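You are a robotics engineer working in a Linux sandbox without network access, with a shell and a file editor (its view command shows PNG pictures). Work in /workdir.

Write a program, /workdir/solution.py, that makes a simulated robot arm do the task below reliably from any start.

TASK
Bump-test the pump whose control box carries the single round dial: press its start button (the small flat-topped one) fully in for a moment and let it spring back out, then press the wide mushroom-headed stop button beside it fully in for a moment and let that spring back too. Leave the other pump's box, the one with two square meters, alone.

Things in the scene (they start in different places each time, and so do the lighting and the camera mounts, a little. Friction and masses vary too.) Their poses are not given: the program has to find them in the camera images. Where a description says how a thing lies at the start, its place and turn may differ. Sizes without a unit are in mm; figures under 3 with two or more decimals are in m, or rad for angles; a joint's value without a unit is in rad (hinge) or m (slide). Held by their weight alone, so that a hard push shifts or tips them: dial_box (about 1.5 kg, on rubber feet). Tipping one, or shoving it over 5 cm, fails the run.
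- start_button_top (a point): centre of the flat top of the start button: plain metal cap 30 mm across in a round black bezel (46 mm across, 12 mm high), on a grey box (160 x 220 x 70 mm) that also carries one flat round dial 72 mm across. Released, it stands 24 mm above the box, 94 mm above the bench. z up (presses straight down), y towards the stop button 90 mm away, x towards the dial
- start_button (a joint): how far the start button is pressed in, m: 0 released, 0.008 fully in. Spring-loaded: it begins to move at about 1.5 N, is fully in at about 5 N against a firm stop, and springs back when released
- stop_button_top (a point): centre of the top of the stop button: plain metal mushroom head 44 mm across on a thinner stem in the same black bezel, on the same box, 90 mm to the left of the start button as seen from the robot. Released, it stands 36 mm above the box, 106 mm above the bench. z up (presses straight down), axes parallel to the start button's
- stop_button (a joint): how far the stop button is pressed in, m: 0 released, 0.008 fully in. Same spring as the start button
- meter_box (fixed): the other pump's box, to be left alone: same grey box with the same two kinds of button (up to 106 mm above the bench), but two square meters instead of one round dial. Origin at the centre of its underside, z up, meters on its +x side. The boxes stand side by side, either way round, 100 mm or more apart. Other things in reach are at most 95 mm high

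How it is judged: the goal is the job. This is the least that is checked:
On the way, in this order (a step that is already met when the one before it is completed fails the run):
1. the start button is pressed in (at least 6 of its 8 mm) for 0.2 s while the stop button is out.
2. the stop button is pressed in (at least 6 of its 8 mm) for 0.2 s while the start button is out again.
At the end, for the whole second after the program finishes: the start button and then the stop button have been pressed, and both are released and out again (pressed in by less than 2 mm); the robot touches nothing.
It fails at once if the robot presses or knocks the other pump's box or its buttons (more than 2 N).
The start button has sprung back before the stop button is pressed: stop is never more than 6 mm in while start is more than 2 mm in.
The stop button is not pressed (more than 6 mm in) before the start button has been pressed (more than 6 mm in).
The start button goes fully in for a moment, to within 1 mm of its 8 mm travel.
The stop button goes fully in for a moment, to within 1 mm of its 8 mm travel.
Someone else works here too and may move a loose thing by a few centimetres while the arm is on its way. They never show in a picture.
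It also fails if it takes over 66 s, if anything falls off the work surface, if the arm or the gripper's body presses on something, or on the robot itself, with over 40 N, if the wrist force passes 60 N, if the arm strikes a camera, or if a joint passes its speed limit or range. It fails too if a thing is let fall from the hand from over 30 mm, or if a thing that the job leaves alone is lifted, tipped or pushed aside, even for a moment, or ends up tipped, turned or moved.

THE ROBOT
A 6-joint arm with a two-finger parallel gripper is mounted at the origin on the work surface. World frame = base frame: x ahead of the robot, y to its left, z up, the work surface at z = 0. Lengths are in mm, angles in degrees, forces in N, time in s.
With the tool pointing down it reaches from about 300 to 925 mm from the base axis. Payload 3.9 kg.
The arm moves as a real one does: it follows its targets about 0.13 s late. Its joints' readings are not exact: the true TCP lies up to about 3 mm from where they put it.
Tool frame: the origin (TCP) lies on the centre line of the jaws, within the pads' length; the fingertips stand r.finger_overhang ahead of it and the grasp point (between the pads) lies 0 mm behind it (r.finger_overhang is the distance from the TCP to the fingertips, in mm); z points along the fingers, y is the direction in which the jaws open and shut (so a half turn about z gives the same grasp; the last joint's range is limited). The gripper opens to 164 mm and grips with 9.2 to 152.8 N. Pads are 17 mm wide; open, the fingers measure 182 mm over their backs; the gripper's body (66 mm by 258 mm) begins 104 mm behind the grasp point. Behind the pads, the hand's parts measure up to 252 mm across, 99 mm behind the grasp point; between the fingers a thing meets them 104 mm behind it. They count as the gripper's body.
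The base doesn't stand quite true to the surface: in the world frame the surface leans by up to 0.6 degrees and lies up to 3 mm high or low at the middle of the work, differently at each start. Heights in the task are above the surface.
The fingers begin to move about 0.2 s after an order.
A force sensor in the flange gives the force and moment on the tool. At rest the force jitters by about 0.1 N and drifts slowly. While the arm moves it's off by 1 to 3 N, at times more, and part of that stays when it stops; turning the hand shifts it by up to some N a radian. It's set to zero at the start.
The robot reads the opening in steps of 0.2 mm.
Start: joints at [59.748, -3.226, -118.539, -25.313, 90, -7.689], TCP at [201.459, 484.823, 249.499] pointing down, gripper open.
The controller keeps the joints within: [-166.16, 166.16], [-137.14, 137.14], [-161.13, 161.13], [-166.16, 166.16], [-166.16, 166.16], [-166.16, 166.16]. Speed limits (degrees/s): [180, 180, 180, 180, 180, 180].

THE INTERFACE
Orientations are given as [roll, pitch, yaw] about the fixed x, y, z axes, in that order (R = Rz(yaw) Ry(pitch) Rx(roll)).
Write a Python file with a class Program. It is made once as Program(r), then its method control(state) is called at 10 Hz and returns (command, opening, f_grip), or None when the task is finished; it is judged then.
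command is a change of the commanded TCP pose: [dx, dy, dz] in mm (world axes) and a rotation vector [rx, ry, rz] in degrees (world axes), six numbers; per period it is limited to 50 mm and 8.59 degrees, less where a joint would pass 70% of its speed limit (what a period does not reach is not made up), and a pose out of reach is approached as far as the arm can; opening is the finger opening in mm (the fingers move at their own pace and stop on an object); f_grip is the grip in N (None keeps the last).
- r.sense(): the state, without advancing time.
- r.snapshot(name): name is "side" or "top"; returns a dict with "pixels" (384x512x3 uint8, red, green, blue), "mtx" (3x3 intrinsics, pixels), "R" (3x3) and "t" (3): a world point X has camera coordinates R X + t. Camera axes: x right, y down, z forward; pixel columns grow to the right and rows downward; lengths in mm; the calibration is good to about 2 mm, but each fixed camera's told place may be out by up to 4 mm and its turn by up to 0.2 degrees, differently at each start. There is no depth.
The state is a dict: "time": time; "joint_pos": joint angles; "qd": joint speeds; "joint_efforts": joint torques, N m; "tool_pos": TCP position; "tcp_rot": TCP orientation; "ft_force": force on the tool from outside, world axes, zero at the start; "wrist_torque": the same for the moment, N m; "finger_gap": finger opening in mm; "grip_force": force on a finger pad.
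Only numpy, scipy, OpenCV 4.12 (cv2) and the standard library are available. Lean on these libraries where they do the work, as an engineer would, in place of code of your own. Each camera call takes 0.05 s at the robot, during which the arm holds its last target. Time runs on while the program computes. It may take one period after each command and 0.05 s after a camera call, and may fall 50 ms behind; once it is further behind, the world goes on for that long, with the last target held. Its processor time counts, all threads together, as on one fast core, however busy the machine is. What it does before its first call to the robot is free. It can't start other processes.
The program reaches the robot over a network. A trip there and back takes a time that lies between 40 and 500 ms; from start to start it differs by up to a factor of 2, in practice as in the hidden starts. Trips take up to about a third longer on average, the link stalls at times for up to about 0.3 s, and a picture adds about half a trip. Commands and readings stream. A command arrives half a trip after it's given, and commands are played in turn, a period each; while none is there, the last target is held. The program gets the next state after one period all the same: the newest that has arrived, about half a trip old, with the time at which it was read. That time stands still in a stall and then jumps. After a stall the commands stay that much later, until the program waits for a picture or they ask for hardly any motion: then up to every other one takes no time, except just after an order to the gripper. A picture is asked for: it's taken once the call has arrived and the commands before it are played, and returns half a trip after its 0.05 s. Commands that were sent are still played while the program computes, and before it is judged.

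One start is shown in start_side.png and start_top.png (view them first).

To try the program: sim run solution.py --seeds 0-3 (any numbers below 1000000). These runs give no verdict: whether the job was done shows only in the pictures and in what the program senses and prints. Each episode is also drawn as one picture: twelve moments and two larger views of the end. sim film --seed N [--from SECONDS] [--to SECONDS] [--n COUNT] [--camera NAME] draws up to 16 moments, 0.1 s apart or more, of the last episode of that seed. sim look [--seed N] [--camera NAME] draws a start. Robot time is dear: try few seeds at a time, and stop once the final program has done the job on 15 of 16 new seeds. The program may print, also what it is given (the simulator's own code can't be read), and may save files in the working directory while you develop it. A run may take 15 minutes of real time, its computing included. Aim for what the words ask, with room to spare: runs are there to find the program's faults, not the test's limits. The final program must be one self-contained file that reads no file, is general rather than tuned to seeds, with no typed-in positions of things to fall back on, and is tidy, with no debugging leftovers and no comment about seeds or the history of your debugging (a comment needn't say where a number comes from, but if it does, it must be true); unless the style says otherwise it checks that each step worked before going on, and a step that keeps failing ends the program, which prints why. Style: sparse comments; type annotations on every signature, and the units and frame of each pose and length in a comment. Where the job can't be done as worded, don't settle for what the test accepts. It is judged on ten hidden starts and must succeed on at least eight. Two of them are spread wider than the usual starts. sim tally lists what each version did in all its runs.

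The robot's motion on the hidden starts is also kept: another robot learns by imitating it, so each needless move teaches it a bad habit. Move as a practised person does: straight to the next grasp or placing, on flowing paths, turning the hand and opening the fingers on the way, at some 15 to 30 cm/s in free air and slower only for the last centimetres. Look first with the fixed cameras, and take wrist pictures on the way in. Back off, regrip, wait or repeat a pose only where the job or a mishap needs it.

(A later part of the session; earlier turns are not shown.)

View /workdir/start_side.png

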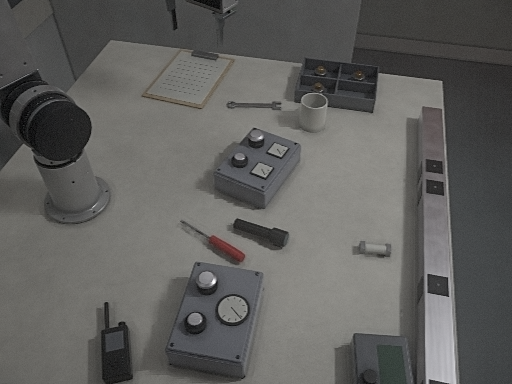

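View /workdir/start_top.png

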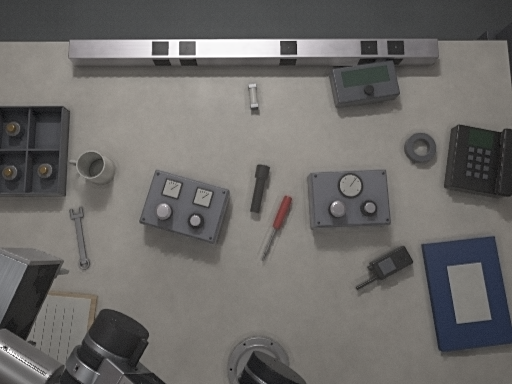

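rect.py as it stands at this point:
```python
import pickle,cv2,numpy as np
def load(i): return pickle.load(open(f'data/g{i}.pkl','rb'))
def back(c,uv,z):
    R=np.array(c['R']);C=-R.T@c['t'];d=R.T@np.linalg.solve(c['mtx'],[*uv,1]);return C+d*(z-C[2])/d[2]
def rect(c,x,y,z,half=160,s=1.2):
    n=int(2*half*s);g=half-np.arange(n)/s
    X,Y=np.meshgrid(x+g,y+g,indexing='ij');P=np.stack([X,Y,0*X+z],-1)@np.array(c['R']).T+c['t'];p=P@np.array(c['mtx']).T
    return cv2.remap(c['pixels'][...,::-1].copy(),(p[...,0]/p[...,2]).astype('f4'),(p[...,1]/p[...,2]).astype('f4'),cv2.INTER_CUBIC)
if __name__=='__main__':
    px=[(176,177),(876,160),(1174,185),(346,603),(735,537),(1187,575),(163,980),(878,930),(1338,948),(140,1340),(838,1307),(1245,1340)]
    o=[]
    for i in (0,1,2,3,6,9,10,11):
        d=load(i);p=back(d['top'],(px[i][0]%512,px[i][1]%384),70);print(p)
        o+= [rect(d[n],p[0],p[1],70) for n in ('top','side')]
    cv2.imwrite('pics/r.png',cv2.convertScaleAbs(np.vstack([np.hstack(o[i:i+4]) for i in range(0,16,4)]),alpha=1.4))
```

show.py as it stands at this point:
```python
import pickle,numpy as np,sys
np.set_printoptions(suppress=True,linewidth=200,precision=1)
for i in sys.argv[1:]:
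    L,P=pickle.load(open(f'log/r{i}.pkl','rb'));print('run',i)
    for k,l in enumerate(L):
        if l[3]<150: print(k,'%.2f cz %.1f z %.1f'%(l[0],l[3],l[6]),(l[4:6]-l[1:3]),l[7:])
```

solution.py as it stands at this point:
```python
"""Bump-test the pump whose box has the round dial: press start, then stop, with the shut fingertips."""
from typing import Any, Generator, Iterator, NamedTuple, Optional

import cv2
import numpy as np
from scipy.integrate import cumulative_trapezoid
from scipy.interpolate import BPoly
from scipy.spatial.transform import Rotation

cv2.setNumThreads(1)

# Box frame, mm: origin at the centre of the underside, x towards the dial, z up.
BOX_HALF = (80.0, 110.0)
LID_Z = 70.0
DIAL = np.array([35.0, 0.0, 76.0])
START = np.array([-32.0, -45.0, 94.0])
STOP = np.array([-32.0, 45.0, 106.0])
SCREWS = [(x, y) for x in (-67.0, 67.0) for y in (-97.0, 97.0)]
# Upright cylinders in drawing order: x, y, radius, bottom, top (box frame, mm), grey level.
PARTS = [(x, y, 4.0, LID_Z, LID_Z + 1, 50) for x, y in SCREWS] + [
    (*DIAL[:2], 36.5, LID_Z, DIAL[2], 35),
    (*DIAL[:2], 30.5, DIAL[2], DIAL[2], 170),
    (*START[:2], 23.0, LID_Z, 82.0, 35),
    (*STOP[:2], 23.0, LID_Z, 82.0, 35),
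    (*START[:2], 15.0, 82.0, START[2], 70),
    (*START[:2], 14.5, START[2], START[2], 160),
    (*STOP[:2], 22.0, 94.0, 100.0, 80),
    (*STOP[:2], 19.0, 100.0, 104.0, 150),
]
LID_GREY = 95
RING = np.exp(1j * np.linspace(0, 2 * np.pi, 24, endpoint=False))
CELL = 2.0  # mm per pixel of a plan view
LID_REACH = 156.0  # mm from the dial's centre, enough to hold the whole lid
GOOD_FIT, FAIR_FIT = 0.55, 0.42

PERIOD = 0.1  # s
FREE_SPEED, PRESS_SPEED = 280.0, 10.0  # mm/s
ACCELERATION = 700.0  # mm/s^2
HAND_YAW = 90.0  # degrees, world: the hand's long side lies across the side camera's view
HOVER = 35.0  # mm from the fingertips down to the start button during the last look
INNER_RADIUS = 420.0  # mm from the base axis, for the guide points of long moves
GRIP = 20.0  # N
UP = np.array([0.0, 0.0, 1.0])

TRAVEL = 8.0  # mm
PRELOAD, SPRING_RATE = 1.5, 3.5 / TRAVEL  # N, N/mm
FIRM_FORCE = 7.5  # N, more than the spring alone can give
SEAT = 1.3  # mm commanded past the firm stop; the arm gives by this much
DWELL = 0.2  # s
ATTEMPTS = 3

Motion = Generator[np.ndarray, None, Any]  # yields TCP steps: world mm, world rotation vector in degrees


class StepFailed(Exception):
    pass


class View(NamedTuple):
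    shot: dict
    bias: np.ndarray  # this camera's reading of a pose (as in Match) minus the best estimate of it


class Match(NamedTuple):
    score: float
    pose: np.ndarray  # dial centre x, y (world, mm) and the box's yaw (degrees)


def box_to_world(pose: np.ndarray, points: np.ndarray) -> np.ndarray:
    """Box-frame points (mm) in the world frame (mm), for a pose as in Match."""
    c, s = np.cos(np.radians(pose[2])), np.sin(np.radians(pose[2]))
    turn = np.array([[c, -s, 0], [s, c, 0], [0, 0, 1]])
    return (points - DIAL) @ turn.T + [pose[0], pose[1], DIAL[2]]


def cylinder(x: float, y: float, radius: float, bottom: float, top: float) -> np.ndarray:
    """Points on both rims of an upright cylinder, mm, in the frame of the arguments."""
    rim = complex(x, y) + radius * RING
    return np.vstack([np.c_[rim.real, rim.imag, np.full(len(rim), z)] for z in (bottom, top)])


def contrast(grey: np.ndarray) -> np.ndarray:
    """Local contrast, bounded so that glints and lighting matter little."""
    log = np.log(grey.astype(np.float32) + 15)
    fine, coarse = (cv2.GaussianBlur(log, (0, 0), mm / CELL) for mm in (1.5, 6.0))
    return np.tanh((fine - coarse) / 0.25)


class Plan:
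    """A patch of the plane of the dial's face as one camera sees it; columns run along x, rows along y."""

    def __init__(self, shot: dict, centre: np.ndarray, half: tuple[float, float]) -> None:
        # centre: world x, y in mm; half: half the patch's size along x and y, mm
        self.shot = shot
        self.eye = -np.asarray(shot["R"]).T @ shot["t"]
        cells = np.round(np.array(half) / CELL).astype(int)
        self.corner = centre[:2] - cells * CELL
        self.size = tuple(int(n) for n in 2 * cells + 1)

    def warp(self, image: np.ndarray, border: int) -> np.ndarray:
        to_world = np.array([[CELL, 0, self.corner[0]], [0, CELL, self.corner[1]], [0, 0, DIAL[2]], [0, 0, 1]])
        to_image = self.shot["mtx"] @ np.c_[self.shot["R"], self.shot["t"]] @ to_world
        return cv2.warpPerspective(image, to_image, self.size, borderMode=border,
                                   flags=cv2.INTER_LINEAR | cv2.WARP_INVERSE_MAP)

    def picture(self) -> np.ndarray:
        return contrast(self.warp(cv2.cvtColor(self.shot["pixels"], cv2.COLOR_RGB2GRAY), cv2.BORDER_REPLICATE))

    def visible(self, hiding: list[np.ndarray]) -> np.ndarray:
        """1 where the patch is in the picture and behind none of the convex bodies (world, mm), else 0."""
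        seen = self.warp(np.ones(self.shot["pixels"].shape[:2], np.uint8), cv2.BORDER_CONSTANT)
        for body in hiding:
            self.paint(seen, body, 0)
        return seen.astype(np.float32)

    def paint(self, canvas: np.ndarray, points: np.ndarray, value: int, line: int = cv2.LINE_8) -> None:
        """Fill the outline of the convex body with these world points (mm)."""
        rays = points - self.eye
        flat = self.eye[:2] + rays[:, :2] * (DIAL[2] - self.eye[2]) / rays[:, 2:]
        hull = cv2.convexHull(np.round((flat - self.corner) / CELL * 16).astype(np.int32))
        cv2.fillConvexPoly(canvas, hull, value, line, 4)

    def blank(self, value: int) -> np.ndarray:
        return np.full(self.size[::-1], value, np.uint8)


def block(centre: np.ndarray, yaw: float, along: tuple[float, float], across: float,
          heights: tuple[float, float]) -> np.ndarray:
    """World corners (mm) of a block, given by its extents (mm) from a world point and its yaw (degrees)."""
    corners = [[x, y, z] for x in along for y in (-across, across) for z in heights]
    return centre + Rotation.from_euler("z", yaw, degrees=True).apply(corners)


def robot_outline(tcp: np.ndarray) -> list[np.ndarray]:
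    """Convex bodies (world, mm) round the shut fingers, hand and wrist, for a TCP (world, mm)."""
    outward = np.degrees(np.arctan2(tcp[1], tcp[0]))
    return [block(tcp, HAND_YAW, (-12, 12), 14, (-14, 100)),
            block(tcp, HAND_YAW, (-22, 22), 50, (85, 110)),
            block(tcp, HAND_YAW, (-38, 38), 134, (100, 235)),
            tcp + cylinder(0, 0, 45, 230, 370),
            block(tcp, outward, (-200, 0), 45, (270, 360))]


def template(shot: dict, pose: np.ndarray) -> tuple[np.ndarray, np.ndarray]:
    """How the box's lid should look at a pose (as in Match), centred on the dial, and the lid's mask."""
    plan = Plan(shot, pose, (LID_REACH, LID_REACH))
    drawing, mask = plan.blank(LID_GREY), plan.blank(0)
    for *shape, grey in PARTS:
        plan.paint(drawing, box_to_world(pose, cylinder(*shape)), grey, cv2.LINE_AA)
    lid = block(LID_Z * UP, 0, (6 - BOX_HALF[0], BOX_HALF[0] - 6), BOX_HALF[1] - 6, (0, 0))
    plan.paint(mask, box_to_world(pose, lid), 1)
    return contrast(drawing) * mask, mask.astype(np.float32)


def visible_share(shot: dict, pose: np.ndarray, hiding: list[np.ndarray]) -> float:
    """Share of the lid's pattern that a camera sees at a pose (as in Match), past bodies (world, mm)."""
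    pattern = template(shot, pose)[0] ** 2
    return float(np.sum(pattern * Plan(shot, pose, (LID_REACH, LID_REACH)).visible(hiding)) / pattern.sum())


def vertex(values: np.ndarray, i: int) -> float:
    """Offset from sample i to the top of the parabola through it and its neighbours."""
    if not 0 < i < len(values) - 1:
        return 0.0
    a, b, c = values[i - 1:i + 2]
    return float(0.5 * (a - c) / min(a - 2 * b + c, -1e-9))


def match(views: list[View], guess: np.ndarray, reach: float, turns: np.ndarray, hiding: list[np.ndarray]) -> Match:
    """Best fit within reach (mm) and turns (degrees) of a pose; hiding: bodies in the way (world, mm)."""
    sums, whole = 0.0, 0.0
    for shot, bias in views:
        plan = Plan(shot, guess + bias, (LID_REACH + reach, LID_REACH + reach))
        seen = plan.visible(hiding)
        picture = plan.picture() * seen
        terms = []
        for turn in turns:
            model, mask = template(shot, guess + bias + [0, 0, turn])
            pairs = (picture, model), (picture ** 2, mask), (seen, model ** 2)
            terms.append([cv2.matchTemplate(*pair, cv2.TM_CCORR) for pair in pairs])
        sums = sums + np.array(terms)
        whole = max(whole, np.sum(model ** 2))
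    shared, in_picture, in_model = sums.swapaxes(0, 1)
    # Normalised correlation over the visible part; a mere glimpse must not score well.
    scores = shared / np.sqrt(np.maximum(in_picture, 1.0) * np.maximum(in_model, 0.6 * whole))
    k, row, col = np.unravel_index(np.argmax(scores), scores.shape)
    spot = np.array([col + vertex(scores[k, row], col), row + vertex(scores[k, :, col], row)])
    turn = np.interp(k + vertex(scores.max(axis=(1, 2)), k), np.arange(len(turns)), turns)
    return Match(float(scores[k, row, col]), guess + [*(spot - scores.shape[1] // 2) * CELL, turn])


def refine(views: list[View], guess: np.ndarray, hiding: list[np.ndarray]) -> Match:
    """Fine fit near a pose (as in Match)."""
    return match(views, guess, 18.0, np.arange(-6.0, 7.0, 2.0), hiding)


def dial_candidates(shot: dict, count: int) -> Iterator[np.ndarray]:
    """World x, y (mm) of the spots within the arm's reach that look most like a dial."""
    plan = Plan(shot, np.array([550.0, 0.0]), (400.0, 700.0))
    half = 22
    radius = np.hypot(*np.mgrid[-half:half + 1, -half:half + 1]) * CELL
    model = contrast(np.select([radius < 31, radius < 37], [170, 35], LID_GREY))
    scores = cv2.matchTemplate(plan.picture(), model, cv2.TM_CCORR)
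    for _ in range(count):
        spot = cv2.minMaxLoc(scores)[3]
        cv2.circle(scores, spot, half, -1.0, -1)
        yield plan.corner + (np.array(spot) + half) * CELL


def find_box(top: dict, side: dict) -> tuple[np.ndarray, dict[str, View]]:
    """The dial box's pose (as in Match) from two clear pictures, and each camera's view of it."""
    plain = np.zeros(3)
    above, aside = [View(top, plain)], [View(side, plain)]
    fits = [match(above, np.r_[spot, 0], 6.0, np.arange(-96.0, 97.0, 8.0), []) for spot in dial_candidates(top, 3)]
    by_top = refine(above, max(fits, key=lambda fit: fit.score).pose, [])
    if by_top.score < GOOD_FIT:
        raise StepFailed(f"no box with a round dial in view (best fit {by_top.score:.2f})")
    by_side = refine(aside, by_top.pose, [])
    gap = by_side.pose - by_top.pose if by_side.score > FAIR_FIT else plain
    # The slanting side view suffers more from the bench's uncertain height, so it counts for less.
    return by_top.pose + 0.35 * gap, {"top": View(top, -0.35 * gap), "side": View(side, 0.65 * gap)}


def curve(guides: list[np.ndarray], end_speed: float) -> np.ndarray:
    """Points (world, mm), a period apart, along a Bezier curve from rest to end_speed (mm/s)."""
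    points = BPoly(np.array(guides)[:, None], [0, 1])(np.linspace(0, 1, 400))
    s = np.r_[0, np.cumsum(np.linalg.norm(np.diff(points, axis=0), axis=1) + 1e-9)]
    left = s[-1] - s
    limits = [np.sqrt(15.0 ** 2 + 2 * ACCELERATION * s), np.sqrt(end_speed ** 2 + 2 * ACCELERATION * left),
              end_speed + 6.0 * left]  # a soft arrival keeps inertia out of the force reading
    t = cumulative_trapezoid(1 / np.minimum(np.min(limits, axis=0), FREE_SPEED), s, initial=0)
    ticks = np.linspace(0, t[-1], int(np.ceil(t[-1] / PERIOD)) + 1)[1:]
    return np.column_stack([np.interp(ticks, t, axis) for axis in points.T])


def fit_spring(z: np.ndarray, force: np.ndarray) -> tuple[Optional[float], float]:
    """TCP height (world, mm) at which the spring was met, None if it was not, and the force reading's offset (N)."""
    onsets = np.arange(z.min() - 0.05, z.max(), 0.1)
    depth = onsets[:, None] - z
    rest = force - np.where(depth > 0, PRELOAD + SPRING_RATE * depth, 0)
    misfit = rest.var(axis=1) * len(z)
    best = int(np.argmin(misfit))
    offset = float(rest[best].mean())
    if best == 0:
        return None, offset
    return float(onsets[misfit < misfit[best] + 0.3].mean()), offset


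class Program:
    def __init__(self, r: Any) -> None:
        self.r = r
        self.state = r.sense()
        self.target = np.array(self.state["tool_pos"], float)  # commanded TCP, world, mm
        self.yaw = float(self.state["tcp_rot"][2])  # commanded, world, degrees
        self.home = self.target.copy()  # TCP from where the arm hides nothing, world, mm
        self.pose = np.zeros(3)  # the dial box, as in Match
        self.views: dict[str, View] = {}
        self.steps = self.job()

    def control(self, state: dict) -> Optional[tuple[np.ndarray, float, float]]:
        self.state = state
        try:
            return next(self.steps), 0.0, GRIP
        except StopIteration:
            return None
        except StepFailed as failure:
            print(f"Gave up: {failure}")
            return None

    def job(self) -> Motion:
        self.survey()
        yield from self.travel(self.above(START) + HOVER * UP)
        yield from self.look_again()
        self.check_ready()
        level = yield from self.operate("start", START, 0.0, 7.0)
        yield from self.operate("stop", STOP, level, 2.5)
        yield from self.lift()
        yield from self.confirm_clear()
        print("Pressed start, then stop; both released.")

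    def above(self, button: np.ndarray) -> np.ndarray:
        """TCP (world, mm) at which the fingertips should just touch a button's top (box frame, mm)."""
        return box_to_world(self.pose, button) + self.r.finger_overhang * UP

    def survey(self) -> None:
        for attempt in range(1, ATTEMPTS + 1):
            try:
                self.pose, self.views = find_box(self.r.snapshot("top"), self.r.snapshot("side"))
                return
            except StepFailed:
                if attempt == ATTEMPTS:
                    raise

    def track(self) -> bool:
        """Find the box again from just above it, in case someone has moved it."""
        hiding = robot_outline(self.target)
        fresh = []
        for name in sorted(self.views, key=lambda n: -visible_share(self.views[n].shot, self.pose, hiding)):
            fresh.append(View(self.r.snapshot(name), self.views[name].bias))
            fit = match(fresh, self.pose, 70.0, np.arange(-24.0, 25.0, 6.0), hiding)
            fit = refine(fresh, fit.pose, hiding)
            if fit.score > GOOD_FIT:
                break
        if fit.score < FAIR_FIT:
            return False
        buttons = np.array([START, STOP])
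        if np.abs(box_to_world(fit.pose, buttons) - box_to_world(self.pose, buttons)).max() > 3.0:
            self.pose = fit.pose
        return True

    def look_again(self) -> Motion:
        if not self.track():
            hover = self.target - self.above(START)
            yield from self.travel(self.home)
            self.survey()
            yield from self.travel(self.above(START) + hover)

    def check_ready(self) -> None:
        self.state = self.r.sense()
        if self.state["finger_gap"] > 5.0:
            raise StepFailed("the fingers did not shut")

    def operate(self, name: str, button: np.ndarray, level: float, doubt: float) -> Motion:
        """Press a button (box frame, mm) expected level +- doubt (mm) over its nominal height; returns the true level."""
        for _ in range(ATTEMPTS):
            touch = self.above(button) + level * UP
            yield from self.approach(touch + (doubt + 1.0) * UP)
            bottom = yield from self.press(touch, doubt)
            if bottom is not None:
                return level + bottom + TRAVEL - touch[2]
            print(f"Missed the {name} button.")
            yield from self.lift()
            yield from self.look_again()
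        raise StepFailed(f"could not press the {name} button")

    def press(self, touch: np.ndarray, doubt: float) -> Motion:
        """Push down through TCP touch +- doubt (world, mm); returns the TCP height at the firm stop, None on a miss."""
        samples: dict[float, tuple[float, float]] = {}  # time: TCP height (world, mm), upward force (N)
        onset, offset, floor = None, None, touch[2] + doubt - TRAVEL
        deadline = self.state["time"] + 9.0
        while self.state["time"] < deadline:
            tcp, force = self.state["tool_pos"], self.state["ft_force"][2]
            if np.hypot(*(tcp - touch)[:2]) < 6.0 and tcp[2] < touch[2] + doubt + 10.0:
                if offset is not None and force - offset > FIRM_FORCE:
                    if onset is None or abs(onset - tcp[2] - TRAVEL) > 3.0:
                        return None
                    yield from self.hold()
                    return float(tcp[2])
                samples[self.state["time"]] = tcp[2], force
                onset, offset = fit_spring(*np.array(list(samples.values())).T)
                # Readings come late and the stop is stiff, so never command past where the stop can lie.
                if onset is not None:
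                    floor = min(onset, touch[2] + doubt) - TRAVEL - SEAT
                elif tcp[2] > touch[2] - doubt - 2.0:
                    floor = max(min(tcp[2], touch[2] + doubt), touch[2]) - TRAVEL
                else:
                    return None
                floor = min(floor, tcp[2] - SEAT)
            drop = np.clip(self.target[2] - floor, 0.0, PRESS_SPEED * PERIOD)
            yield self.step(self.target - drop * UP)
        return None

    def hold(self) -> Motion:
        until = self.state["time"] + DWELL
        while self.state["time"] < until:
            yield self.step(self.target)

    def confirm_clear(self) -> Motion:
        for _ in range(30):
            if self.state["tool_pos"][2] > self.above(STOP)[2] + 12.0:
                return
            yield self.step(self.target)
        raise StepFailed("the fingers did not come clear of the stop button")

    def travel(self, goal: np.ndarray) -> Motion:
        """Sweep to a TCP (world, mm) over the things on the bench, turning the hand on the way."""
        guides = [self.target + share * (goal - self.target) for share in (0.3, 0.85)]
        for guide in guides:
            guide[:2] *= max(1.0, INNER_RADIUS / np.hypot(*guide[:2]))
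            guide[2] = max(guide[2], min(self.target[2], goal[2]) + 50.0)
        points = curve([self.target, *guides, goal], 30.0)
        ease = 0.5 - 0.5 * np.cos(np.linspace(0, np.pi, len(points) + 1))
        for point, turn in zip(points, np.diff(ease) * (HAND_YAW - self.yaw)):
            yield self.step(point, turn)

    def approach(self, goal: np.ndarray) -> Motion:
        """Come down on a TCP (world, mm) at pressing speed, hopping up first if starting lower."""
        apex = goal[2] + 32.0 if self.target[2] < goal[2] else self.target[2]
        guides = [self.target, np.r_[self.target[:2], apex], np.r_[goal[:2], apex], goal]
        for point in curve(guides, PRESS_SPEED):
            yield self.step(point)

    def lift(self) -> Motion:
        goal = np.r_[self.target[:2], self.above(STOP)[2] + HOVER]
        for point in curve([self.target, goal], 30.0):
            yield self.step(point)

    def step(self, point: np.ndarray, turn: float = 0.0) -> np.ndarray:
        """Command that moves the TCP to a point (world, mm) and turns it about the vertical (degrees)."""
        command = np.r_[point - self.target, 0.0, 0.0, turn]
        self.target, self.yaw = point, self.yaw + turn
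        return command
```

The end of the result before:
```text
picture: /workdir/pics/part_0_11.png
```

```bash
cd /workdir; python3 - <<'E'
s=open('solution.py').read()
s=s.replace("SEAT = 0.9  # mm commanded past the firm stop; the arm gives by this much","SEAT = 1.1  # mm commanded past the firm stop; the arm gives by this much\nSEAT_GROWTH = 0.4  # mm/s, while the arm rests at the end of the spring without feeling the stop")
s=s.replace('''        onset, offset, floor = None, None, touch[2] + doubt - TRAVEL
''','''        onset, offset, seat = None, None, SEAT
        floor = touch[2] + doubt - TRAVEL  # lowest TCP height to command, world, mm
''')
s=s.replace('''                    floor = min(onset, touch[2] + doubt) - TRAVEL - SEAT
''','''                    floor = min(onset, touch[2] + doubt) - TRAVEL - SEAT
                    if force - offset > PRELOAD + 0.9 * SPRING_RATE * TRAVEL and tcp[2] - self.target[2] < seat + 0.1:
                        seat += SEAT_GROWTH * PERIOD
''').replace("tcp[2] - SEAT)","tcp[2] - seat)")
s=s.replace('''        level = yield from self.operate("start", START, 1.5, 8.0)
        yield from self.operate("stop", STOP, level, 3.5)''','''        level = yield from self.operate("start", START, START_LEVEL, START_DOUBT)
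        yield from self.operate("stop", STOP, level, STOP_DOUBT)''')
s=s.replace("DWELL = 0.2","START_LEVEL, START_DOUBT = 1.5, 8.0  # mm: where the first button is felt, relative to its nominal height\nSTOP_DOUBT = 3.5  # mm, once the first press has given the box's height\nDWELL = 0.2")
s=s.replace('''"""Press a button (box frame, mm) expected level +- doubt (mm) over its nominal height; returns the true level."""''','''"""Press a button (box frame, mm) lying level +- doubt (mm) over its nominal height; returns the level felt."""''')
s=s.replace("        self.check_ready()\n","        self.check_shut()\n").replace("def check_ready","def check_shut")
open('solution.py','w').write(s)
E
cat solution.py wrap.txt > dev.py; sim run dev.py --seeds 11,14-20 | grep -v drawn
```

```text
seed 11: ran (15.97 s, 0.31 s of it while the program computed)
  peaks (forces smoothed over 0.04 s; joint_speed as a share of its limit): {'wrist_N': 21.68, 'joint_speed': 0.29}
  printed:
    track True [537.   91.3 -47.3] [0. 0. 0.] ['side'] 3.7167
    press level err -2.9 dur 3.5 F [-10.   -1.8  18.6]
    press level err 0.1 dur 3.2 F [-2.1 -0.9 10.9]
    Pressed start, then stop; both released.
    log/r17.pkl
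seed 14: ran (15.02 s, 0.32 s of it while the program computed)
  peaks (forces smoothed over 0.04 s; joint_speed as a share of its limit): {'wrist_N': 18.49, 'joint_speed': 0.29}
  printed:
    track True [ 532.7 -284.3   17.1] [0. 0. 0.] ['top'] 5.1917
    press level err 1.8 dur 2.4 F [-6.8  6.  14.2]
    press level err -1.0 dur 2.3 F [-7.1  5.  15.3]
    Pressed start, then stop; both released.
    log/r15.pkl
seed 15: ran (13.36 s, 0.3 s of it while the program computed)
  peaks (forces smoothed over 0.04 s; joint_speed as a share of its limit): {'wrist_N': 23.55, 'joint_speed': 0.28}
  printed:
    track True [516.6 266.4 -16.1] [0. 0. 0.] ['side'] 3.1583
    press level err -0.7 dur 2.7 F [-13.3  -2.8  20.8]
    press level err 0.7 dur 2.6 F [-5.5 -1.8 12.2]
    Pressed start, then stop; both released.
    log/r16.pkl
seed 16: ran (13.03 s, 0.31 s of it while the program computed)
  peaks (forces smoothed over 0.04 s; joint_speed as a share of its limit): {'wrist_N': 20.18, 'joint_speed': 0.29}
  printed:
    track True [459.6 366.4  14.7] [0. 0. 0.] ['side'] 3.0667
    press level err 1.9 dur 2.4 F [-6.9 -6.  17.2]
    press level err -0.5 dur 2.5 F [-3.2 -4.1 11.9]
    Pressed start, then stop; both released.
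    log/r14.pkl
seed 17: ran (12.6 s, 0.31 s of it while the program computed)
  peaks (forces smoothed over 0.04 s; joint_speed as a share of its limit): {'wrist_N': 20.34, 'joint_speed': 0.3}
  printed:
    track True [491.4 178.2 -14.2] [0. 0. 0.] ['side'] 3.2583
    press level err 2.1 dur 2.4 F [-11.4  -1.4  18.1]
    press level err 0.7 dur 2.1 F [-5.7 -2.2 12.1]
    Pressed start, then stop; both released.
    log/r18.pkl
seed 18: ran (16.1 s, 0.31 s of it while the program computed)
  peaks (forces smoothed over 0.04 s; joint_speed as a share of its limit): {'wrist_N': 24.56, 'joint_speed': 0.32}
  printed:
    track True [ 470.4 -266.8  -14.8] [0. 0. 0.] ['top'] 5.15
    press level err 1.0 dur 2.8 F [-3.6  4.  12.5]
    press level err -0.0 dur 2.4 F [-9.6  4.7 20.7]
    Pressed start, then stop; both released.
    log/r20.pkl
seed 19: ran (15.27 s, 0.31 s of it while the program computed)
  peaks (forces smoothed over 0.04 s; joint_speed as a share of its limit): {'wrist_N': 18.53, 'joint_speed': 0.28}
  printed:
    track True [ 591.9 -216.8   11.5] [0. 0. 0.] ['top'] 5.0417
    press level err -0.6 dur 2.7 F [-6.8  6.9 13.7]
    press level err -0.3 dur 2.3 F [-5.   3.1 11.2]
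    Pressed start, then stop; both released.
    log/r19.pkl
seed 20: ran (15.98 s, 0.3 s of it while the program computed)
  peaks (forces smoothed over 0.04 s; joint_speed as a share of its limit): {'wrist_N': 15.59, 'joint_speed': 0.27}
  printed:
    track True [ 643.6 -318.8    0.1] [0. 0. 0.] ['top'] 5.475
    press level err 4.5 dur 2.3 F [-5.3  1.8  8.8]
    press level err -1.2 dur 2.6 F [-8.3  2.8 13.1]
    Pressed start, then stop; both released.
    log/r21.pkl
8 run
```

```bash
cd /workdir; python3 - <<'E'
s=open('solution.py').read()
a=s.index("    def check_shut");b=s.index("    def operate")
s=s[:a]+s[b:]
a=s.index("    def confirm_clear");b=s.index("    def travel")
s=s[:a]+'''    def confirm(self, done: Callable[[dict], bool], complaint: str) -> Motion:
        """Go on as soon as the readings show that a step has worked."""
        self.state = self.r.sense()
        deadline = self.state["time"] + 3.0
        while not done(self.state):
            if self.state["time"] > deadline:
                raise StepFailed(complaint)
            yield self.step(self.target)

'''+s[b:]
s=s.replace("self.check_shut()",'yield from self.confirm(lambda state: state["finger_gap"] < 5.0, "the fingers did not shut")')
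s=s.replace("        yield from self.confirm_clear()",'''        clear = self.above(STOP)[2] + level + 10.0  # TCP height, world, mm
        yield from self.confirm(lambda state: state["tool_pos"][2] > clear, "the fingers did not leave the stop button")''')
s=s.replace("Any, Generator","Any, Callable, Generator")
open('solution.py','w').write(s)
E
cat > t3.py <<'E'
import solution as S,pickle,numpy as np,cv2
from solution import *
g=np.random.default_rng(0);D=[pickle.load(open(f'data/g{i}.pkl','rb')) for i in range(12)]
for i in range(4,22):
    P=pickle.load(open(f'log/r{i}.pkl','rb'))[1];D.append({n:p for n,p,_ in P[:2]})
ref=[find_box(d['top'],d['side'])[0] for d in D]
for gain,noise,blur in((1,0,.1),(.45,3,.1),(1.8,3,.1),(.7,6,.8)):
    sc=[];er=[];other=[]
    for d,r in zip(D,ref):
        e={n:dict(d[n],pixels=np.clip(cv2.GaussianBlur(d[n]['pixels'],(0,0),blur)*float(gain)+g.normal(0,noise,(384,512,1)),0,255).astype('u1')) for n in d}
        V=[View(e['top'],np.zeros(3))]
        fs=sorted((refine(V,match(V,np.r_[c,0],6.,np.arange(-96.,97,8),[]).pose,[]) for c in dial_candidates(e['top'],3)),key=lambda f:-f.score)
        sc.append(fs[0].score);other.append(fs[1].score);er.append(np.abs(fs[0].pose-r).max())
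    print(gain,noise,blur,'min true %.2f max other %.2f max diff %.1f'%(min(sc),max(other),max(er)))
E
python3 t3.py
cat > fin.txt <<'E'

Mid=Program
class Program(Mid):
    def job(s):
        yield from super().job()
        s.track()
E
cat solution.py wrap.txt fin.txt > dev.py; sim run dev.py --seeds 21-28 | grep -v -e drawn -e log/ -e printed
```

```text
1 0 0.1 min true 0.71 max other 0.39 max diff 3.5
0.45 3 0.1 min true 0.68 max other 0.38 max diff 3.6
1.8 3 0.1 min true 0.72 max other 0.39 max diff 3.5
0.7 6 0.8 min true 0.67 max other 0.40 max diff 3.7
seed 21: ran (13.84 s, 0.3 s of it while the program computed)
  peaks (forces smoothed over 0.04 s; joint_speed as a share of its limit): {'wrist_N': 20.21, 'joint_speed': 0.23}
    track True [666.  312.1   7.4] [0. 0. 0.] ['side'] 3.5667
    press level err 0.4 dur 2.6 F [-11.3  -3.3  16.9]
    press level err -0.5 dur 2.2 F [-5.7 -2.2 10.4]
    Pressed start, then stop; both released.
    track True [666.  312.1   7.4] [0. 0. 0.] ['side'] 11.6167
seed 22: ran (15.13 s, 0.31 s of it while the program computed)
  peaks (forces smoothed over 0.04 s; joint_speed as a share of its limit): {'wrist_N': 17.94, 'joint_speed': 0.27}
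    track True [ 610.9 -184.7    3.9] [0. 0. 0.] ['top'] 4.6917
    press level err -0.2 dur 2.7 F [-9.   3.2 15. ]
    press level err -0.6 dur 2.2 F [-3.8 -0.2  8.4]
    Pressed start, then stop; both released.
    track True [ 610.9 -184.7    3.9] [0. 0. 0.] ['side'] 12.9417
seed 23: ran (12.89 s, 0.33 s of it while the program computed)
  peaks (forces smoothed over 0.04 s; joint_speed as a share of its limit): {'wrist_N': 18.47, 'joint_speed': 0.27}
    track True [600.6 257.3 -26.8] [0. 0. 0.] ['side'] 3.1
    press level err 2.2 dur 2.4 F [-10.4  -1.9  15.8]
    press level err -0.5 dur 2.3 F [-6.5 -0.4 12.1]
    Pressed start, then stop; both released.
    track True [600.6 257.3 -26.8] [0. 0. 0.] ['side'] 10.85
seed 24: ran (16.97 s, 0.33 s of it while the program computed)
  peaks (forces smoothed over 0.04 s; joint_speed as a share of its limit): {'wrist_N': 17.93, 'joint_speed': 0.29}
    track True [ 542.9 -280.8    5.8] [0. 0. 0.] ['top'] 5.2833
    press level err -1.3 dur 3.3 F [-2.7  3.2  8.4]
    press level err 0.1 dur 2.4 F [-5.   2.3 11.7]
    Pressed start, then stop; both released.
    track True [ 542.9 -280.8    5.8] [0. 0. 0.] ['side'] 14.575
seed 25: ran (14.66 s, 0.31 s of it while the program computed)
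  peaks (forces smoothed over 0.04 s; joint_speed as a share of its limit): {'wrist_N': 16.72, 'joint_speed': 0.26}
    track True [614.4 195.5 -10.3] [0. 0. 0.] ['side'] 3.7167
    press level err 0.3 dur 2.8 F [-7.4 -1.2 11.1]
    press level err -0.5 dur 2.4 F [-4.1 -0.9  8.9]
    Pressed start, then stop; both released.
    track True [614.4 195.5 -10.3] [0. 0. 0.] ['side'] 12.3583
seed 26: ran (16.02 s, 0.31 s of it while the program computed)
  peaks (forces smoothed over 0.04 s; joint_speed as a share of its limit): {'wrist_N': 24.76, 'joint_speed': 0.25}
    track True [619.1 187.5  -4.4] [0. 0. 0.] ['side'] 4.05
    press level err -2.2 dur 3.3 F [-12.8  -3.   19.6]
    press level err -0.5 dur 2.6 F [-3.6 -0.9  8.1]
    Pressed start, then stop; both released.
    track True [619.1 187.5  -4.4] [0. 0. 0.] ['side'] 13.5417
seed 27: ran (14.82 s, 0.33 s of it while the program computed)
  peaks (forces smoothed over 0.04 s; joint_speed as a share of its limit): {'wrist_N': 17.98, 'joint_speed': 0.29}
    track True [ 594.2 -201.4  -28.9] [0. 0. 0.] ['side'] 4.5
    press level err 1.6 dur 2.9 F [-5.8  5.7 13.5]
    press level err 0.4 dur 2.2 F [-2.5  2.7  7.6]
    Pressed start, then stop; both released.
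    track True [ 594.2 -201.4  -28.9] [0. 0. 0.] ['side'] 12.7417
seed 28: ran (16.42 s, 0.33 s of it while the program computed)
  peaks (forces smoothed over 0.04 s; joint_speed as a share of its limit): {'wrist_N': 16.64, 'joint_speed': 0.23}
    track True [716.  181.  -12.4] [0. 0. 0.] ['side'] 4.1917
    press level err 4.6 dur 3.1 F [-7.5 -0.3 13.2]
    press level err -0.1 dur 3.2 F [-3.5 -0.6  9.9]
    Pressed start, then stop; both released.
    track True [716.  181.  -12.4] [0. 0. 0.] ['side'] 14.0083
8 run
```

```bash
cd /workdir; sed -n '1,75p;/^def curve/,$p' solution.py
```

```text
"""Bump-test the pump whose box has the round dial: press start, then stop, with the shut fingertips."""
from typing import Any, Callable, Generator, Iterator, NamedTuple, Optional

import cv2
import numpy as np
from scipy.integrate import cumulative_trapezoid
from scipy.interpolate import BPoly
from scipy.spatial.transform import Rotation

cv2.setNumThreads(1)

# Box frame, mm: origin at the centre of the underside, x towards the dial, z up.
BOX_HALF = (80.0, 110.0)
LID_Z = 70.0
DIAL = np.array([35.0, 0.0, 76.0])
START = np.array([-32.0, -45.0, 94.0])
STOP = np.array([-32.0, 45.0, 106.0])
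SCREWS = [(x, y) for x in (-67.0, 67.0) for y in (-97.0, 97.0)]
# Upright cylinders in drawing order: x, y, radius, bottom, top (box frame, mm), grey level.
PARTS = [(x, y, 4.0, LID_Z, LID_Z + 1, 50) for x, y in SCREWS] + [
    (*DIAL[:2], 36.5, LID_Z, DIAL[2], 35),
    (*DIAL[:2], 30.5, DIAL[2], DIAL[2], 170),
    (*START[:2], 23.0, LID_Z, 82.0, 35),
    (*STOP[:2], 23.0, LID_Z, 82.0, 35),
    (*START[:2], 15.0, 82.0, START[2], 70),
    (*START[:2], 14.5, START[2], START[2], 160),
    (*STOP[:2], 22.0, 94.0, 100.0, 80),
    (*STOP[:2], 19.0, 100.0, 104.0, 150),
]
LID_GREY = 95
RING = np.exp(1j * np.linspace(0, 2 * np.pi, 24, endpoint=False))
CELL = 2.0  # mm per pixel of a plan view
LID_REACH = 156.0  # mm from the dial's centre, enough to hold the whole lid
GOOD_FIT, FAIR_FIT = 0.55, 0.42

PERIOD = 0.1  # s
FREE_SPEED, PRESS_SPEED = 280.0, 10.0  # mm/s
ACCELERATION = 700.0  # mm/s^2
HAND_YAW = 90.0  # degrees, world: the hand's long side lies across the side camera's view
HOVER = 35.0  # mm from the fingertips down to the start button during the last look
INNER_RADIUS = 420.0  # mm from the base axis, for the guide points of long moves
GRIP = 20.0  # N
UP = np.array([0.0, 0.0, 1.0])

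TRAVEL = 8.0  # mm
PRELOAD, SPRING_RATE = 1.5, 3.5 / TRAVEL  # N, N/mm
FIRM_FORCE = 7.5  # N, more than the spring alone can give
SEAT = 1.1  # mm commanded past the firm stop; the arm gives by this much
SEAT_GROWTH = 0.4  # mm/s, while the arm rests at the end of the spring without feeling the stop
START_LEVEL, START_DOUBT = 1.5, 8.0  # mm: where the first button is felt, relative to its nominal height
STOP_DOUBT = 3.5  # mm, once the first press has given the box's height
DWELL = 0.2  # s
ATTEMPTS = 3

Motion = Generator[np.ndarray, None, Any]  # yields TCP steps: world mm, world rotation vector in degrees


class StepFailed(Exception):
    pass


class View(NamedTuple):
    shot: dict
    bias: np.ndarray  # this camera's reading of a pose (as in Match) minus the best estimate of it


class Match(NamedTuple):
    score: float
    pose: np.ndarray  # dial centre x, y (world, mm) and the box's yaw (degrees)


def box_to_world(pose: np.ndarray, points: np.ndarray) -> np.ndarray:
    """Box-frame points (mm) in the world frame (mm), for a pose as in Match."""
    c, s = np.cos(np.radians(pose[2])), np.sin(np.radians(pose[2]))
    turn = np.array([[c, -s, 0], [s, c, 0], [0, 0, 1]])
def curve(guides: list[np.ndarray], end_speed: float) -> np.ndarray:
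    """Points (world, mm), a period apart, along a Bezier curve from rest to end_speed (mm/s)."""
    points = BPoly(np.array(guides)[:, None], [0, 1])(np.linspace(0, 1, 400))
    s = np.r_[0, np.cumsum(np.linalg.norm(np.diff(points, axis=0), axis=1) + 1e-9)]
    left = s[-1] - s
    limits = [np.sqrt(15.0 ** 2 + 2 * ACCELERATION * s), np.sqrt(end_speed ** 2 + 2 * ACCELERATION * left),
              end_speed + 6.0 * left]  # a soft arrival keeps inertia out of the force reading
    t = cumulative_trapezoid(1 / np.minimum(np.min(limits, axis=0), FREE_SPEED), s, initial=0)
    ticks = np.linspace(0, t[-1], int(np.ceil(t[-1] / PERIOD)) + 1)[1:]
    return np.column_stack([np.interp(ticks, t, axis) for axis in points.T])


def fit_spring(z: np.ndarray, force: np.ndarray) -> tuple[Optional[float], float]:
    """TCP height (world, mm) at which the spring was met, None if it was not, and the force reading's offset (N)."""
    onsets = np.arange(z.min() - 0.05, z.max(), 0.1)
    depth = onsets[:, None] - z
    rest = force - np.where(depth > 0, PRELOAD + SPRING_RATE * depth, 0)
    misfit = rest.var(axis=1) * len(z)
    best = int(np.argmin(misfit))
    offset = float(rest[best].mean())
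    if best == 0:
        return None, offset
    return float(onsets[misfit < misfit[best] + 0.3].mean()), offset


class Program:
    def __init__(self, r: Any) -> None:
        self.r = r
        self.state = r.sense()
        self.target = np.array(self.state["tool_pos"], float)  # commanded TCP, world, mm
        self.yaw = float(self.state["tcp_rot"][2])  # commanded, world, degrees
        self.home = self.target.copy()  # TCP from where the arm hides nothing, world, mm
        self.pose = np.zeros(3)  # the dial box, as in Match
        self.views: dict[str, View] = {}
        self.steps = self.job()

    def control(self, state: dict) -> Optional[tuple[np.ndarray, float, float]]:
        self.state = state
        try:
            return next(self.steps), 0.0, GRIP
        except StopIteration:
            return None
        except StepFailed as failure:
            print(f"Gave up: {failure}")
            return None

    def job(self) -> Motion:
        self.survey()
        yield from self.travel(self.above(START) + HOVER * UP)
        yield from self.look_again()
        yield from self.confirm(lambda state: state["finger_gap"] < 5.0, "the fingers did not shut")
        level = yield from self.operate("start", START, START_LEVEL, START_DOUBT)
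        yield from self.operate("stop", STOP, level, STOP_DOUBT)
        yield from self.lift()
        clear = self.above(STOP)[2] + level + 10.0  # TCP height, world, mm
        yield from self.confirm(lambda state: state["tool_pos"][2] > clear, "the fingers did not leave the stop button")
        print("Pressed start, then stop; both released.")

    def above(self, button: np.ndarray) -> np.ndarray:
        """TCP (world, mm) at which the fingertips should just touch a button's top (box frame, mm)."""
        return box_to_world(self.pose, button) + self.r.finger_overhang * UP

    def survey(self) -> None:
        for attempt in range(1, ATTEMPTS + 1):
            try:
                self.pose, self.views = find_box(self.r.snapshot("top"), self.r.snapshot("side"))
                return
            except StepFailed:
                if attempt == ATTEMPTS:
                    raise

    def track(self) -> bool:
        """Find the box again from just above it, in case someone has moved it."""
        hiding = robot_outline(self.target)
        fresh = []
        for name in sorted(self.views, key=lambda n: -visible_share(self.views[n].shot, self.pose, hiding)):
            fresh.append(View(self.r.snapshot(name), self.views[name].bias))
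            fit = match(fresh, self.pose, 70.0, np.arange(-24.0, 25.0, 6.0), hiding)
            fit = refine(fresh, fit.pose, hiding)
            if fit.score > GOOD_FIT:
                break
        if fit.score < FAIR_FIT:
            return False
        buttons = np.array([START, STOP])
        if np.abs(box_to_world(fit.pose, buttons) - box_to_world(self.pose, buttons)).max() > 3.0:
            self.pose = fit.pose
        return True

    def look_again(self) -> Motion:
        if not self.track():
            hover = self.target - self.above(START)
            yield from self.travel(self.home)
            self.survey()
            yield from self.travel(self.above(START) + hover)

    def operate(self, name: str, button: np.ndarray, level: float, doubt: float) -> Motion:
        """Press a button (box frame, mm) lying level +- doubt (mm) over its nominal height; returns the level felt."""
        for _ in range(ATTEMPTS):
            touch = self.above(button) + level * UP
            yield from self.approach(touch + (doubt + 1.0) * UP)
            bottom = yield from self.press(touch, doubt)
            if bottom is not None:
                return level + bottom + TRAVEL - touch[2]
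            print(f"Missed the {name} button.")
            yield from self.lift()
            yield from self.look_again()
        raise StepFailed(f"could not press the {name} button")

    def press(self, touch: np.ndarray, doubt: float) -> Motion:
        """Push down through TCP touch +- doubt (world, mm); returns the TCP height at the firm stop, None on a miss."""
        samples: dict[float, tuple[float, float]] = {}  # time: TCP height (world, mm), upward force (N)
        onset, offset, seat = None, None, SEAT
        floor = touch[2] + doubt - TRAVEL  # lowest TCP height to command, world, mm
        deadline = self.state["time"] + 9.0
        while self.state["time"] < deadline:
            tcp, force = self.state["tool_pos"], self.state["ft_force"][2]
            if np.hypot(*(tcp - touch)[:2]) < 6.0 and tcp[2] < touch[2] + doubt + 10.0:
                if offset is not None and force - offset > FIRM_FORCE:
                    if onset is None or abs(onset - tcp[2] - TRAVEL) > 3.0:
                        return None
                    yield from self.hold()
                    return float(tcp[2])
                samples[self.state["time"]] = tcp[2], force
                onset, offset = fit_spring(*np.array(list(samples.values())).T)
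                # Readings come late and the stop is stiff, so never command past where the stop can lie.
                if onset is not None:
                    floor = min(onset, touch[2] + doubt) - TRAVEL - SEAT
                    if force - offset > PRELOAD + 0.9 * SPRING_RATE * TRAVEL and tcp[2] - self.target[2] < seat + 0.1:
                        seat += SEAT_GROWTH * PERIOD
                elif tcp[2] > touch[2] - doubt - 1.0:
                    floor = max(min(tcp[2], touch[2] + doubt), touch[2]) - TRAVEL
                else:
                    return None
                floor = min(floor, tcp[2] - seat)
            drop = np.clip(self.target[2] - floor, 0.0, PRESS_SPEED * PERIOD)
            yield self.step(self.target - drop * UP)
        return None

    def hold(self) -> Motion:
        until = self.state["time"] + DWELL
        while self.state["time"] < until:
            yield self.step(self.target)

    def confirm(self, done: Callable[[dict], bool], complaint: str) -> Motion:
        """Go on as soon as the readings show that a step has worked."""
        self.state = self.r.sense()
        deadline = self.state["time"] + 3.0
        while not done(self.state):
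            if self.state["time"] > deadline:
                raise StepFailed(complaint)
            yield self.step(self.target)

    def travel(self, goal: np.ndarray) -> Motion:
        """Sweep to a TCP (world, mm) over the things on the bench, turning the hand on the way."""
        guides = [self.target + share * (goal - self.target) for share in (0.3, 0.85)]
        for guide in guides:
            guide[:2] *= max(1.0, INNER_RADIUS / np.hypot(*guide[:2]))
            guide[2] = max(guide[2], min(self.target[2], goal[2]) + 50.0)
        points = curve([self.target, *guides, goal], 30.0)
        ease = 0.5 - 0.5 * np.cos(np.linspace(0, np.pi, len(points) + 1))
        for point, turn in zip(points, np.diff(ease) * (HAND_YAW - self.yaw)):
            yield self.step(point, turn)

    def approach(self, goal: np.ndarray) -> Motion:
        """Come down on a TCP (world, mm) at pressing speed, hopping up first if starting lower."""
        apex = goal[2] + 32.0 if self.target[2] < goal[2] else self.target[2]
        guides = [self.target, np.r_[self.target[:2], apex], np.r_[goal[:2], apex], goal]
        for point in curve(guides, PRESS_SPEED):
            yield self.step(point)

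    def lift(self) -> Motion:
        goal = np.r_[self.target[:2], self.above(STOP)[2] + HOVER]
        for point in curve([self.target, goal], 30.0):
            yield self.step(point)

    def step(self, point: np.ndarray, turn: float = 0.0) -> np.ndarray:
        """Command that moves the TCP to a point (world, mm) and turns it about the vertical (degrees)."""
        command = np.r_[point - self.target, 0.0, 0.0, turn]
        self.target, self.yaw = point, self.yaw + turn
        return command
```

```bash
cd /workdir; sim run solution.py --seeds 100-115 | grep -v -e printed; sim tally
```

```text
seed 100: ran (14.25 s, 0.32 s of it while the program computed)
  peaks (forces smoothed over 0.04 s; joint_speed as a share of its limit): {'wrist_N': 25.4, 'joint_speed': 0.24}
    Pressed start, then stop; both released.
seed 101: ran (14.77 s, 0.33 s of it while the program computed)
  peaks (forces smoothed over 0.04 s; joint_speed as a share of its limit): {'wrist_N': 12.63, 'joint_speed': 0.29}
    Pressed start, then stop; both released.
seed 102: ran (13.17 s, 0.33 s of it while the program computed)
  peaks (forces smoothed over 0.04 s; joint_speed as a share of its limit): {'wrist_N': 19.3, 'joint_speed': 0.28}
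    Pressed start, then stop; both released.
seed 103: ran (15.64 s, 0.33 s of it while the program computed)
  peaks (forces smoothed over 0.04 s; joint_speed as a share of its limit): {'wrist_N': 16.67, 'joint_speed': 0.28}
    Pressed start, then stop; both released.
seed 104: ran (14.75 s, 0.33 s of it while the program computed)
  peaks (forces smoothed over 0.04 s; joint_speed as a share of its limit): {'wrist_N': 24.32, 'joint_speed': 0.27}
    Pressed start, then stop; both released.
seed 105: ran (14.02 s, 0.33 s of it while the program computed)
  peaks (forces smoothed over 0.04 s; joint_speed as a share of its limit): {'wrist_N': 12.38, 'joint_speed': 0.27}
    Pressed start, then stop; both released.
seed 106: ran (16.26 s, 0.33 s of it while the program computed)
  peaks (forces smoothed over 0.04 s; joint_speed as a share of its limit): {'wrist_N': 20.25, 'joint_speed': 0.28}
    Pressed start, then stop; both released.
seed 107: ran (14.59 s, 0.29 s of it while the program computed)
  peaks (forces smoothed over 0.04 s; joint_speed as a share of its limit): {'wrist_N': 13.53, 'joint_speed': 0.23}
    Pressed start, then stop; both released.
seed 108: ran (15.11 s, 0.31 s of it while the program computed)
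  peaks (forces smoothed over 0.04 s; joint_speed as a share of its limit): {'wrist_N': 14.85, 'joint_speed': 0.28}
    Pressed start, then stop; both released.
seed 109: ran (13.87 s, 0.31 s of it while the program computed)
  peaks (forces smoothed over 0.04 s; joint_speed as a share of its limit): {'wrist_N': 16.3, 'joint_speed': 0.29}
    Pressed start, then stop; both released.
seed 110: ran (14.8 s, 0.28 s of it while the program computed)
  peaks (forces smoothed over 0.04 s; joint_speed as a share of its limit): {'wrist_N': 23.24, 'joint_speed': 0.3}
    Pressed start, then stop; both released.
seed 111: ran (14.1 s, 0.32 s of it while the program computed)
  peaks (forces smoothed over 0.04 s; joint_speed as a share of its limit): {'wrist_N': 23.44, 'joint_speed': 0.28}
    Pressed start, then stop; both released.
seed 112: ran (14.52 s, 0.29 s of it while the program computed)
  peaks (forces smoothed over 0.04 s; joint_speed as a share of its limit): {'wrist_N': 19.48, 'joint_speed': 0.25}
    Pressed start, then stop; both released.
seed 113: ran (12.7 s, 0.31 s of it while the program computed)
  peaks (forces smoothed over 0.04 s; joint_speed as a share of its limit): {'wrist_N': 21.61, 'joint_speed': 0.26}
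    Pressed start, then stop; both released.
seed 114: ran (14.35 s, 0.3 s of it while the program computed)
  peaks (forces smoothed over 0.04 s; joint_speed as a share of its limit): {'wrist_N': 18.9, 'joint_speed': 0.31}
    Pressed start, then stop; both released.
seed 115: ran (15.85 s, 0.31 s of it while the program computed)
  peaks (forces smoothed over 0.04 s; joint_speed as a share of its limit): {'wrist_N': 17.13, 'joint_speed': 0.29}
    Pressed start, then stop; both released.
seed 100 drawn, picture: /workdir/pics/film_58_100.png
seed 101 drawn, picture: /workdir/pics/film_58_101.png
seed 102 drawn, picture: /workdir/pics/film_58_102.png
seed 103 drawn, picture: /workdir/pics/film_58_103.png
seed 104 drawn, picture: /workdir/pics/film_58_104.png
seed 105 drawn, picture: /workdir/pics/film_58_105.png
seed 106 drawn, picture: /workdir/pics/film_58_106.png
seed 107 drawn, picture: /workdir/pics/film_58_107.png
seed 108 drawn, picture: /workdir/pics/film_58_108.png
seed 109 drawn, picture: /workdir/pics/film_58_109.png
seed 110 drawn, picture: /workdir/pics/film_58_110.png
seed 111 drawn, picture: /workdir/pics/film_58_111.png
seed 112 drawn, picture: /workdir/pics/film_58_112.png
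seed 113 drawn, picture: /workdir/pics/film_58_113.png
seed 114 drawn, picture: /workdir/pics/film_58_114.png
seed 115 drawn, picture: /workdir/pics/film_58_115.png
16 run
version 1, grab.py: 2 runs, on seeds 0-1; peak wrist force 0 N, highest fall 0 mm, largest shift of a thing to be left alone 0 mm
version 2, grab.py: 10 runs, on seeds 2-11; peak wrist force 0 N, highest fall 0 mm, largest shift of a thing to be left alone 0 mm
version 3, probe.py: 4 runs, on seeds 0-3; peak wrist force 52 N, highest fall 0 mm, largest shift of a thing to be left alone 0 mm
version 4, dev.py: 6 runs, on seeds 4-9; peak wrist force 38 N, highest fall 0 mm, largest shift of a thing to be left alone 0 mm
version 5, dev.py: 4 runs, on seeds 10-13; peak wrist force 18 N, highest fall 0 mm, largest shift of a thing to be left alone 0 mm
version 6, dev.py: 8 runs, on seeds 11,14-20; peak wrist force 25 N, highest fall 0 mm, largest shift of a thing to be left alone 0 mm
version 7, dev.py: 8 runs, on seeds 21-28; peak wrist force 25 N, highest fall 0 mm, largest shift of a thing to be left alone 0 mm
version 8, solution.py as it stands: 16 runs, on seeds 100-115; peak wrist force 25 N, highest fall 0 mm, largest shift of a thing to be left alone 0 mm
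```

```bash
cd /workdir; python3 -c "
import cv2,numpy as np
im=[cv2.resize(cv2.imread(f'pics/film_58_{i}.png')[675:,600:],(480,360)) for i in range(100,116)]
cv2.imwrite('pics/ends.png',np.vstack([np.hstack(im[i:i+4]) for i in range(0,16,4)]))"
```

View /workdir/pics/ends.png

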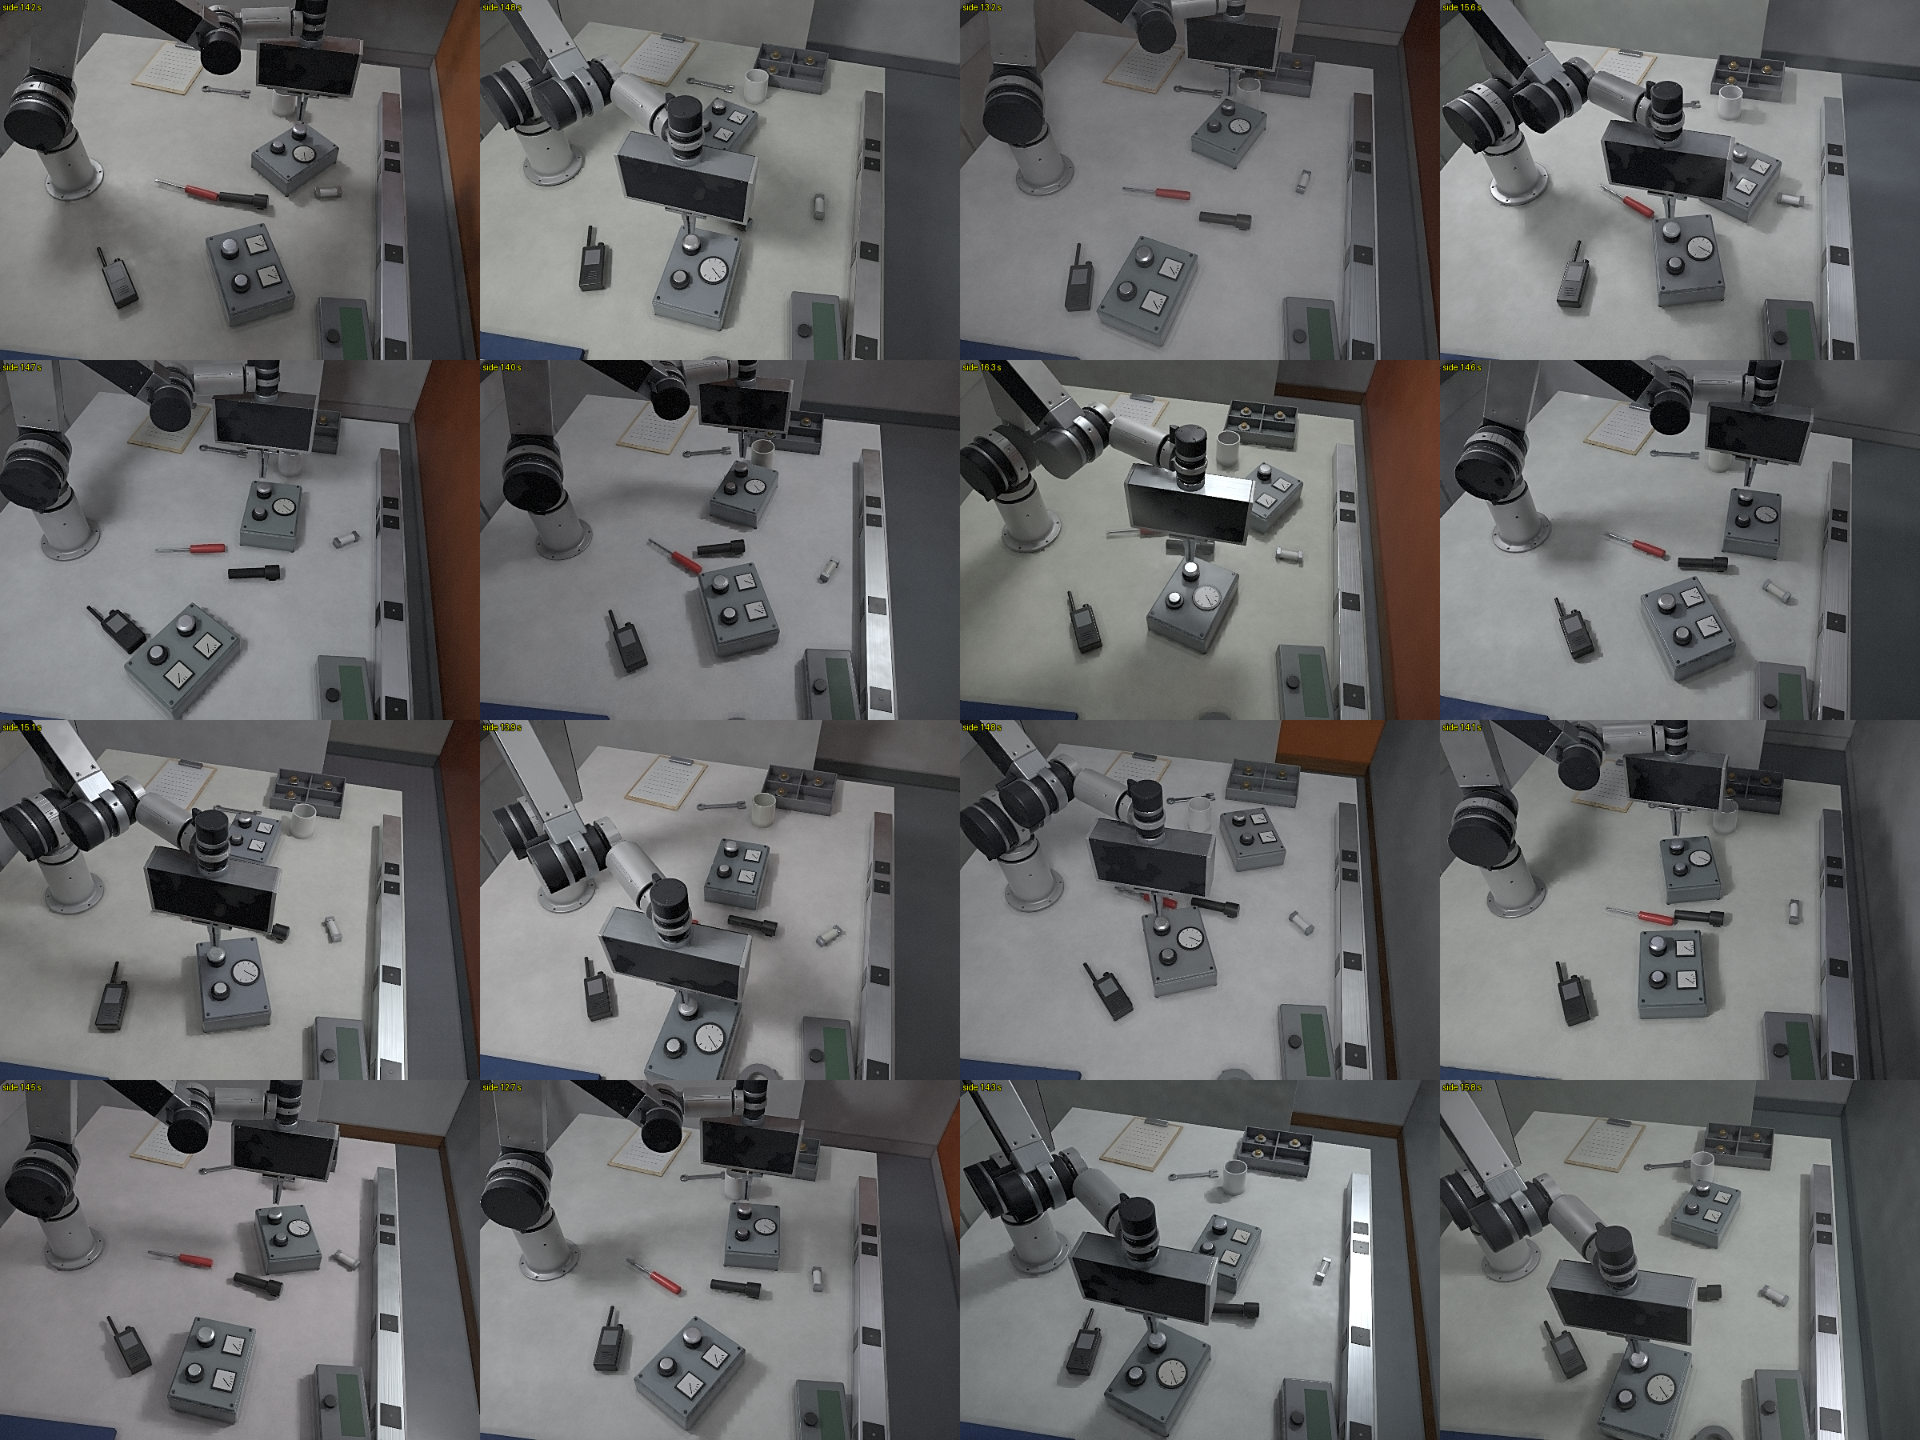

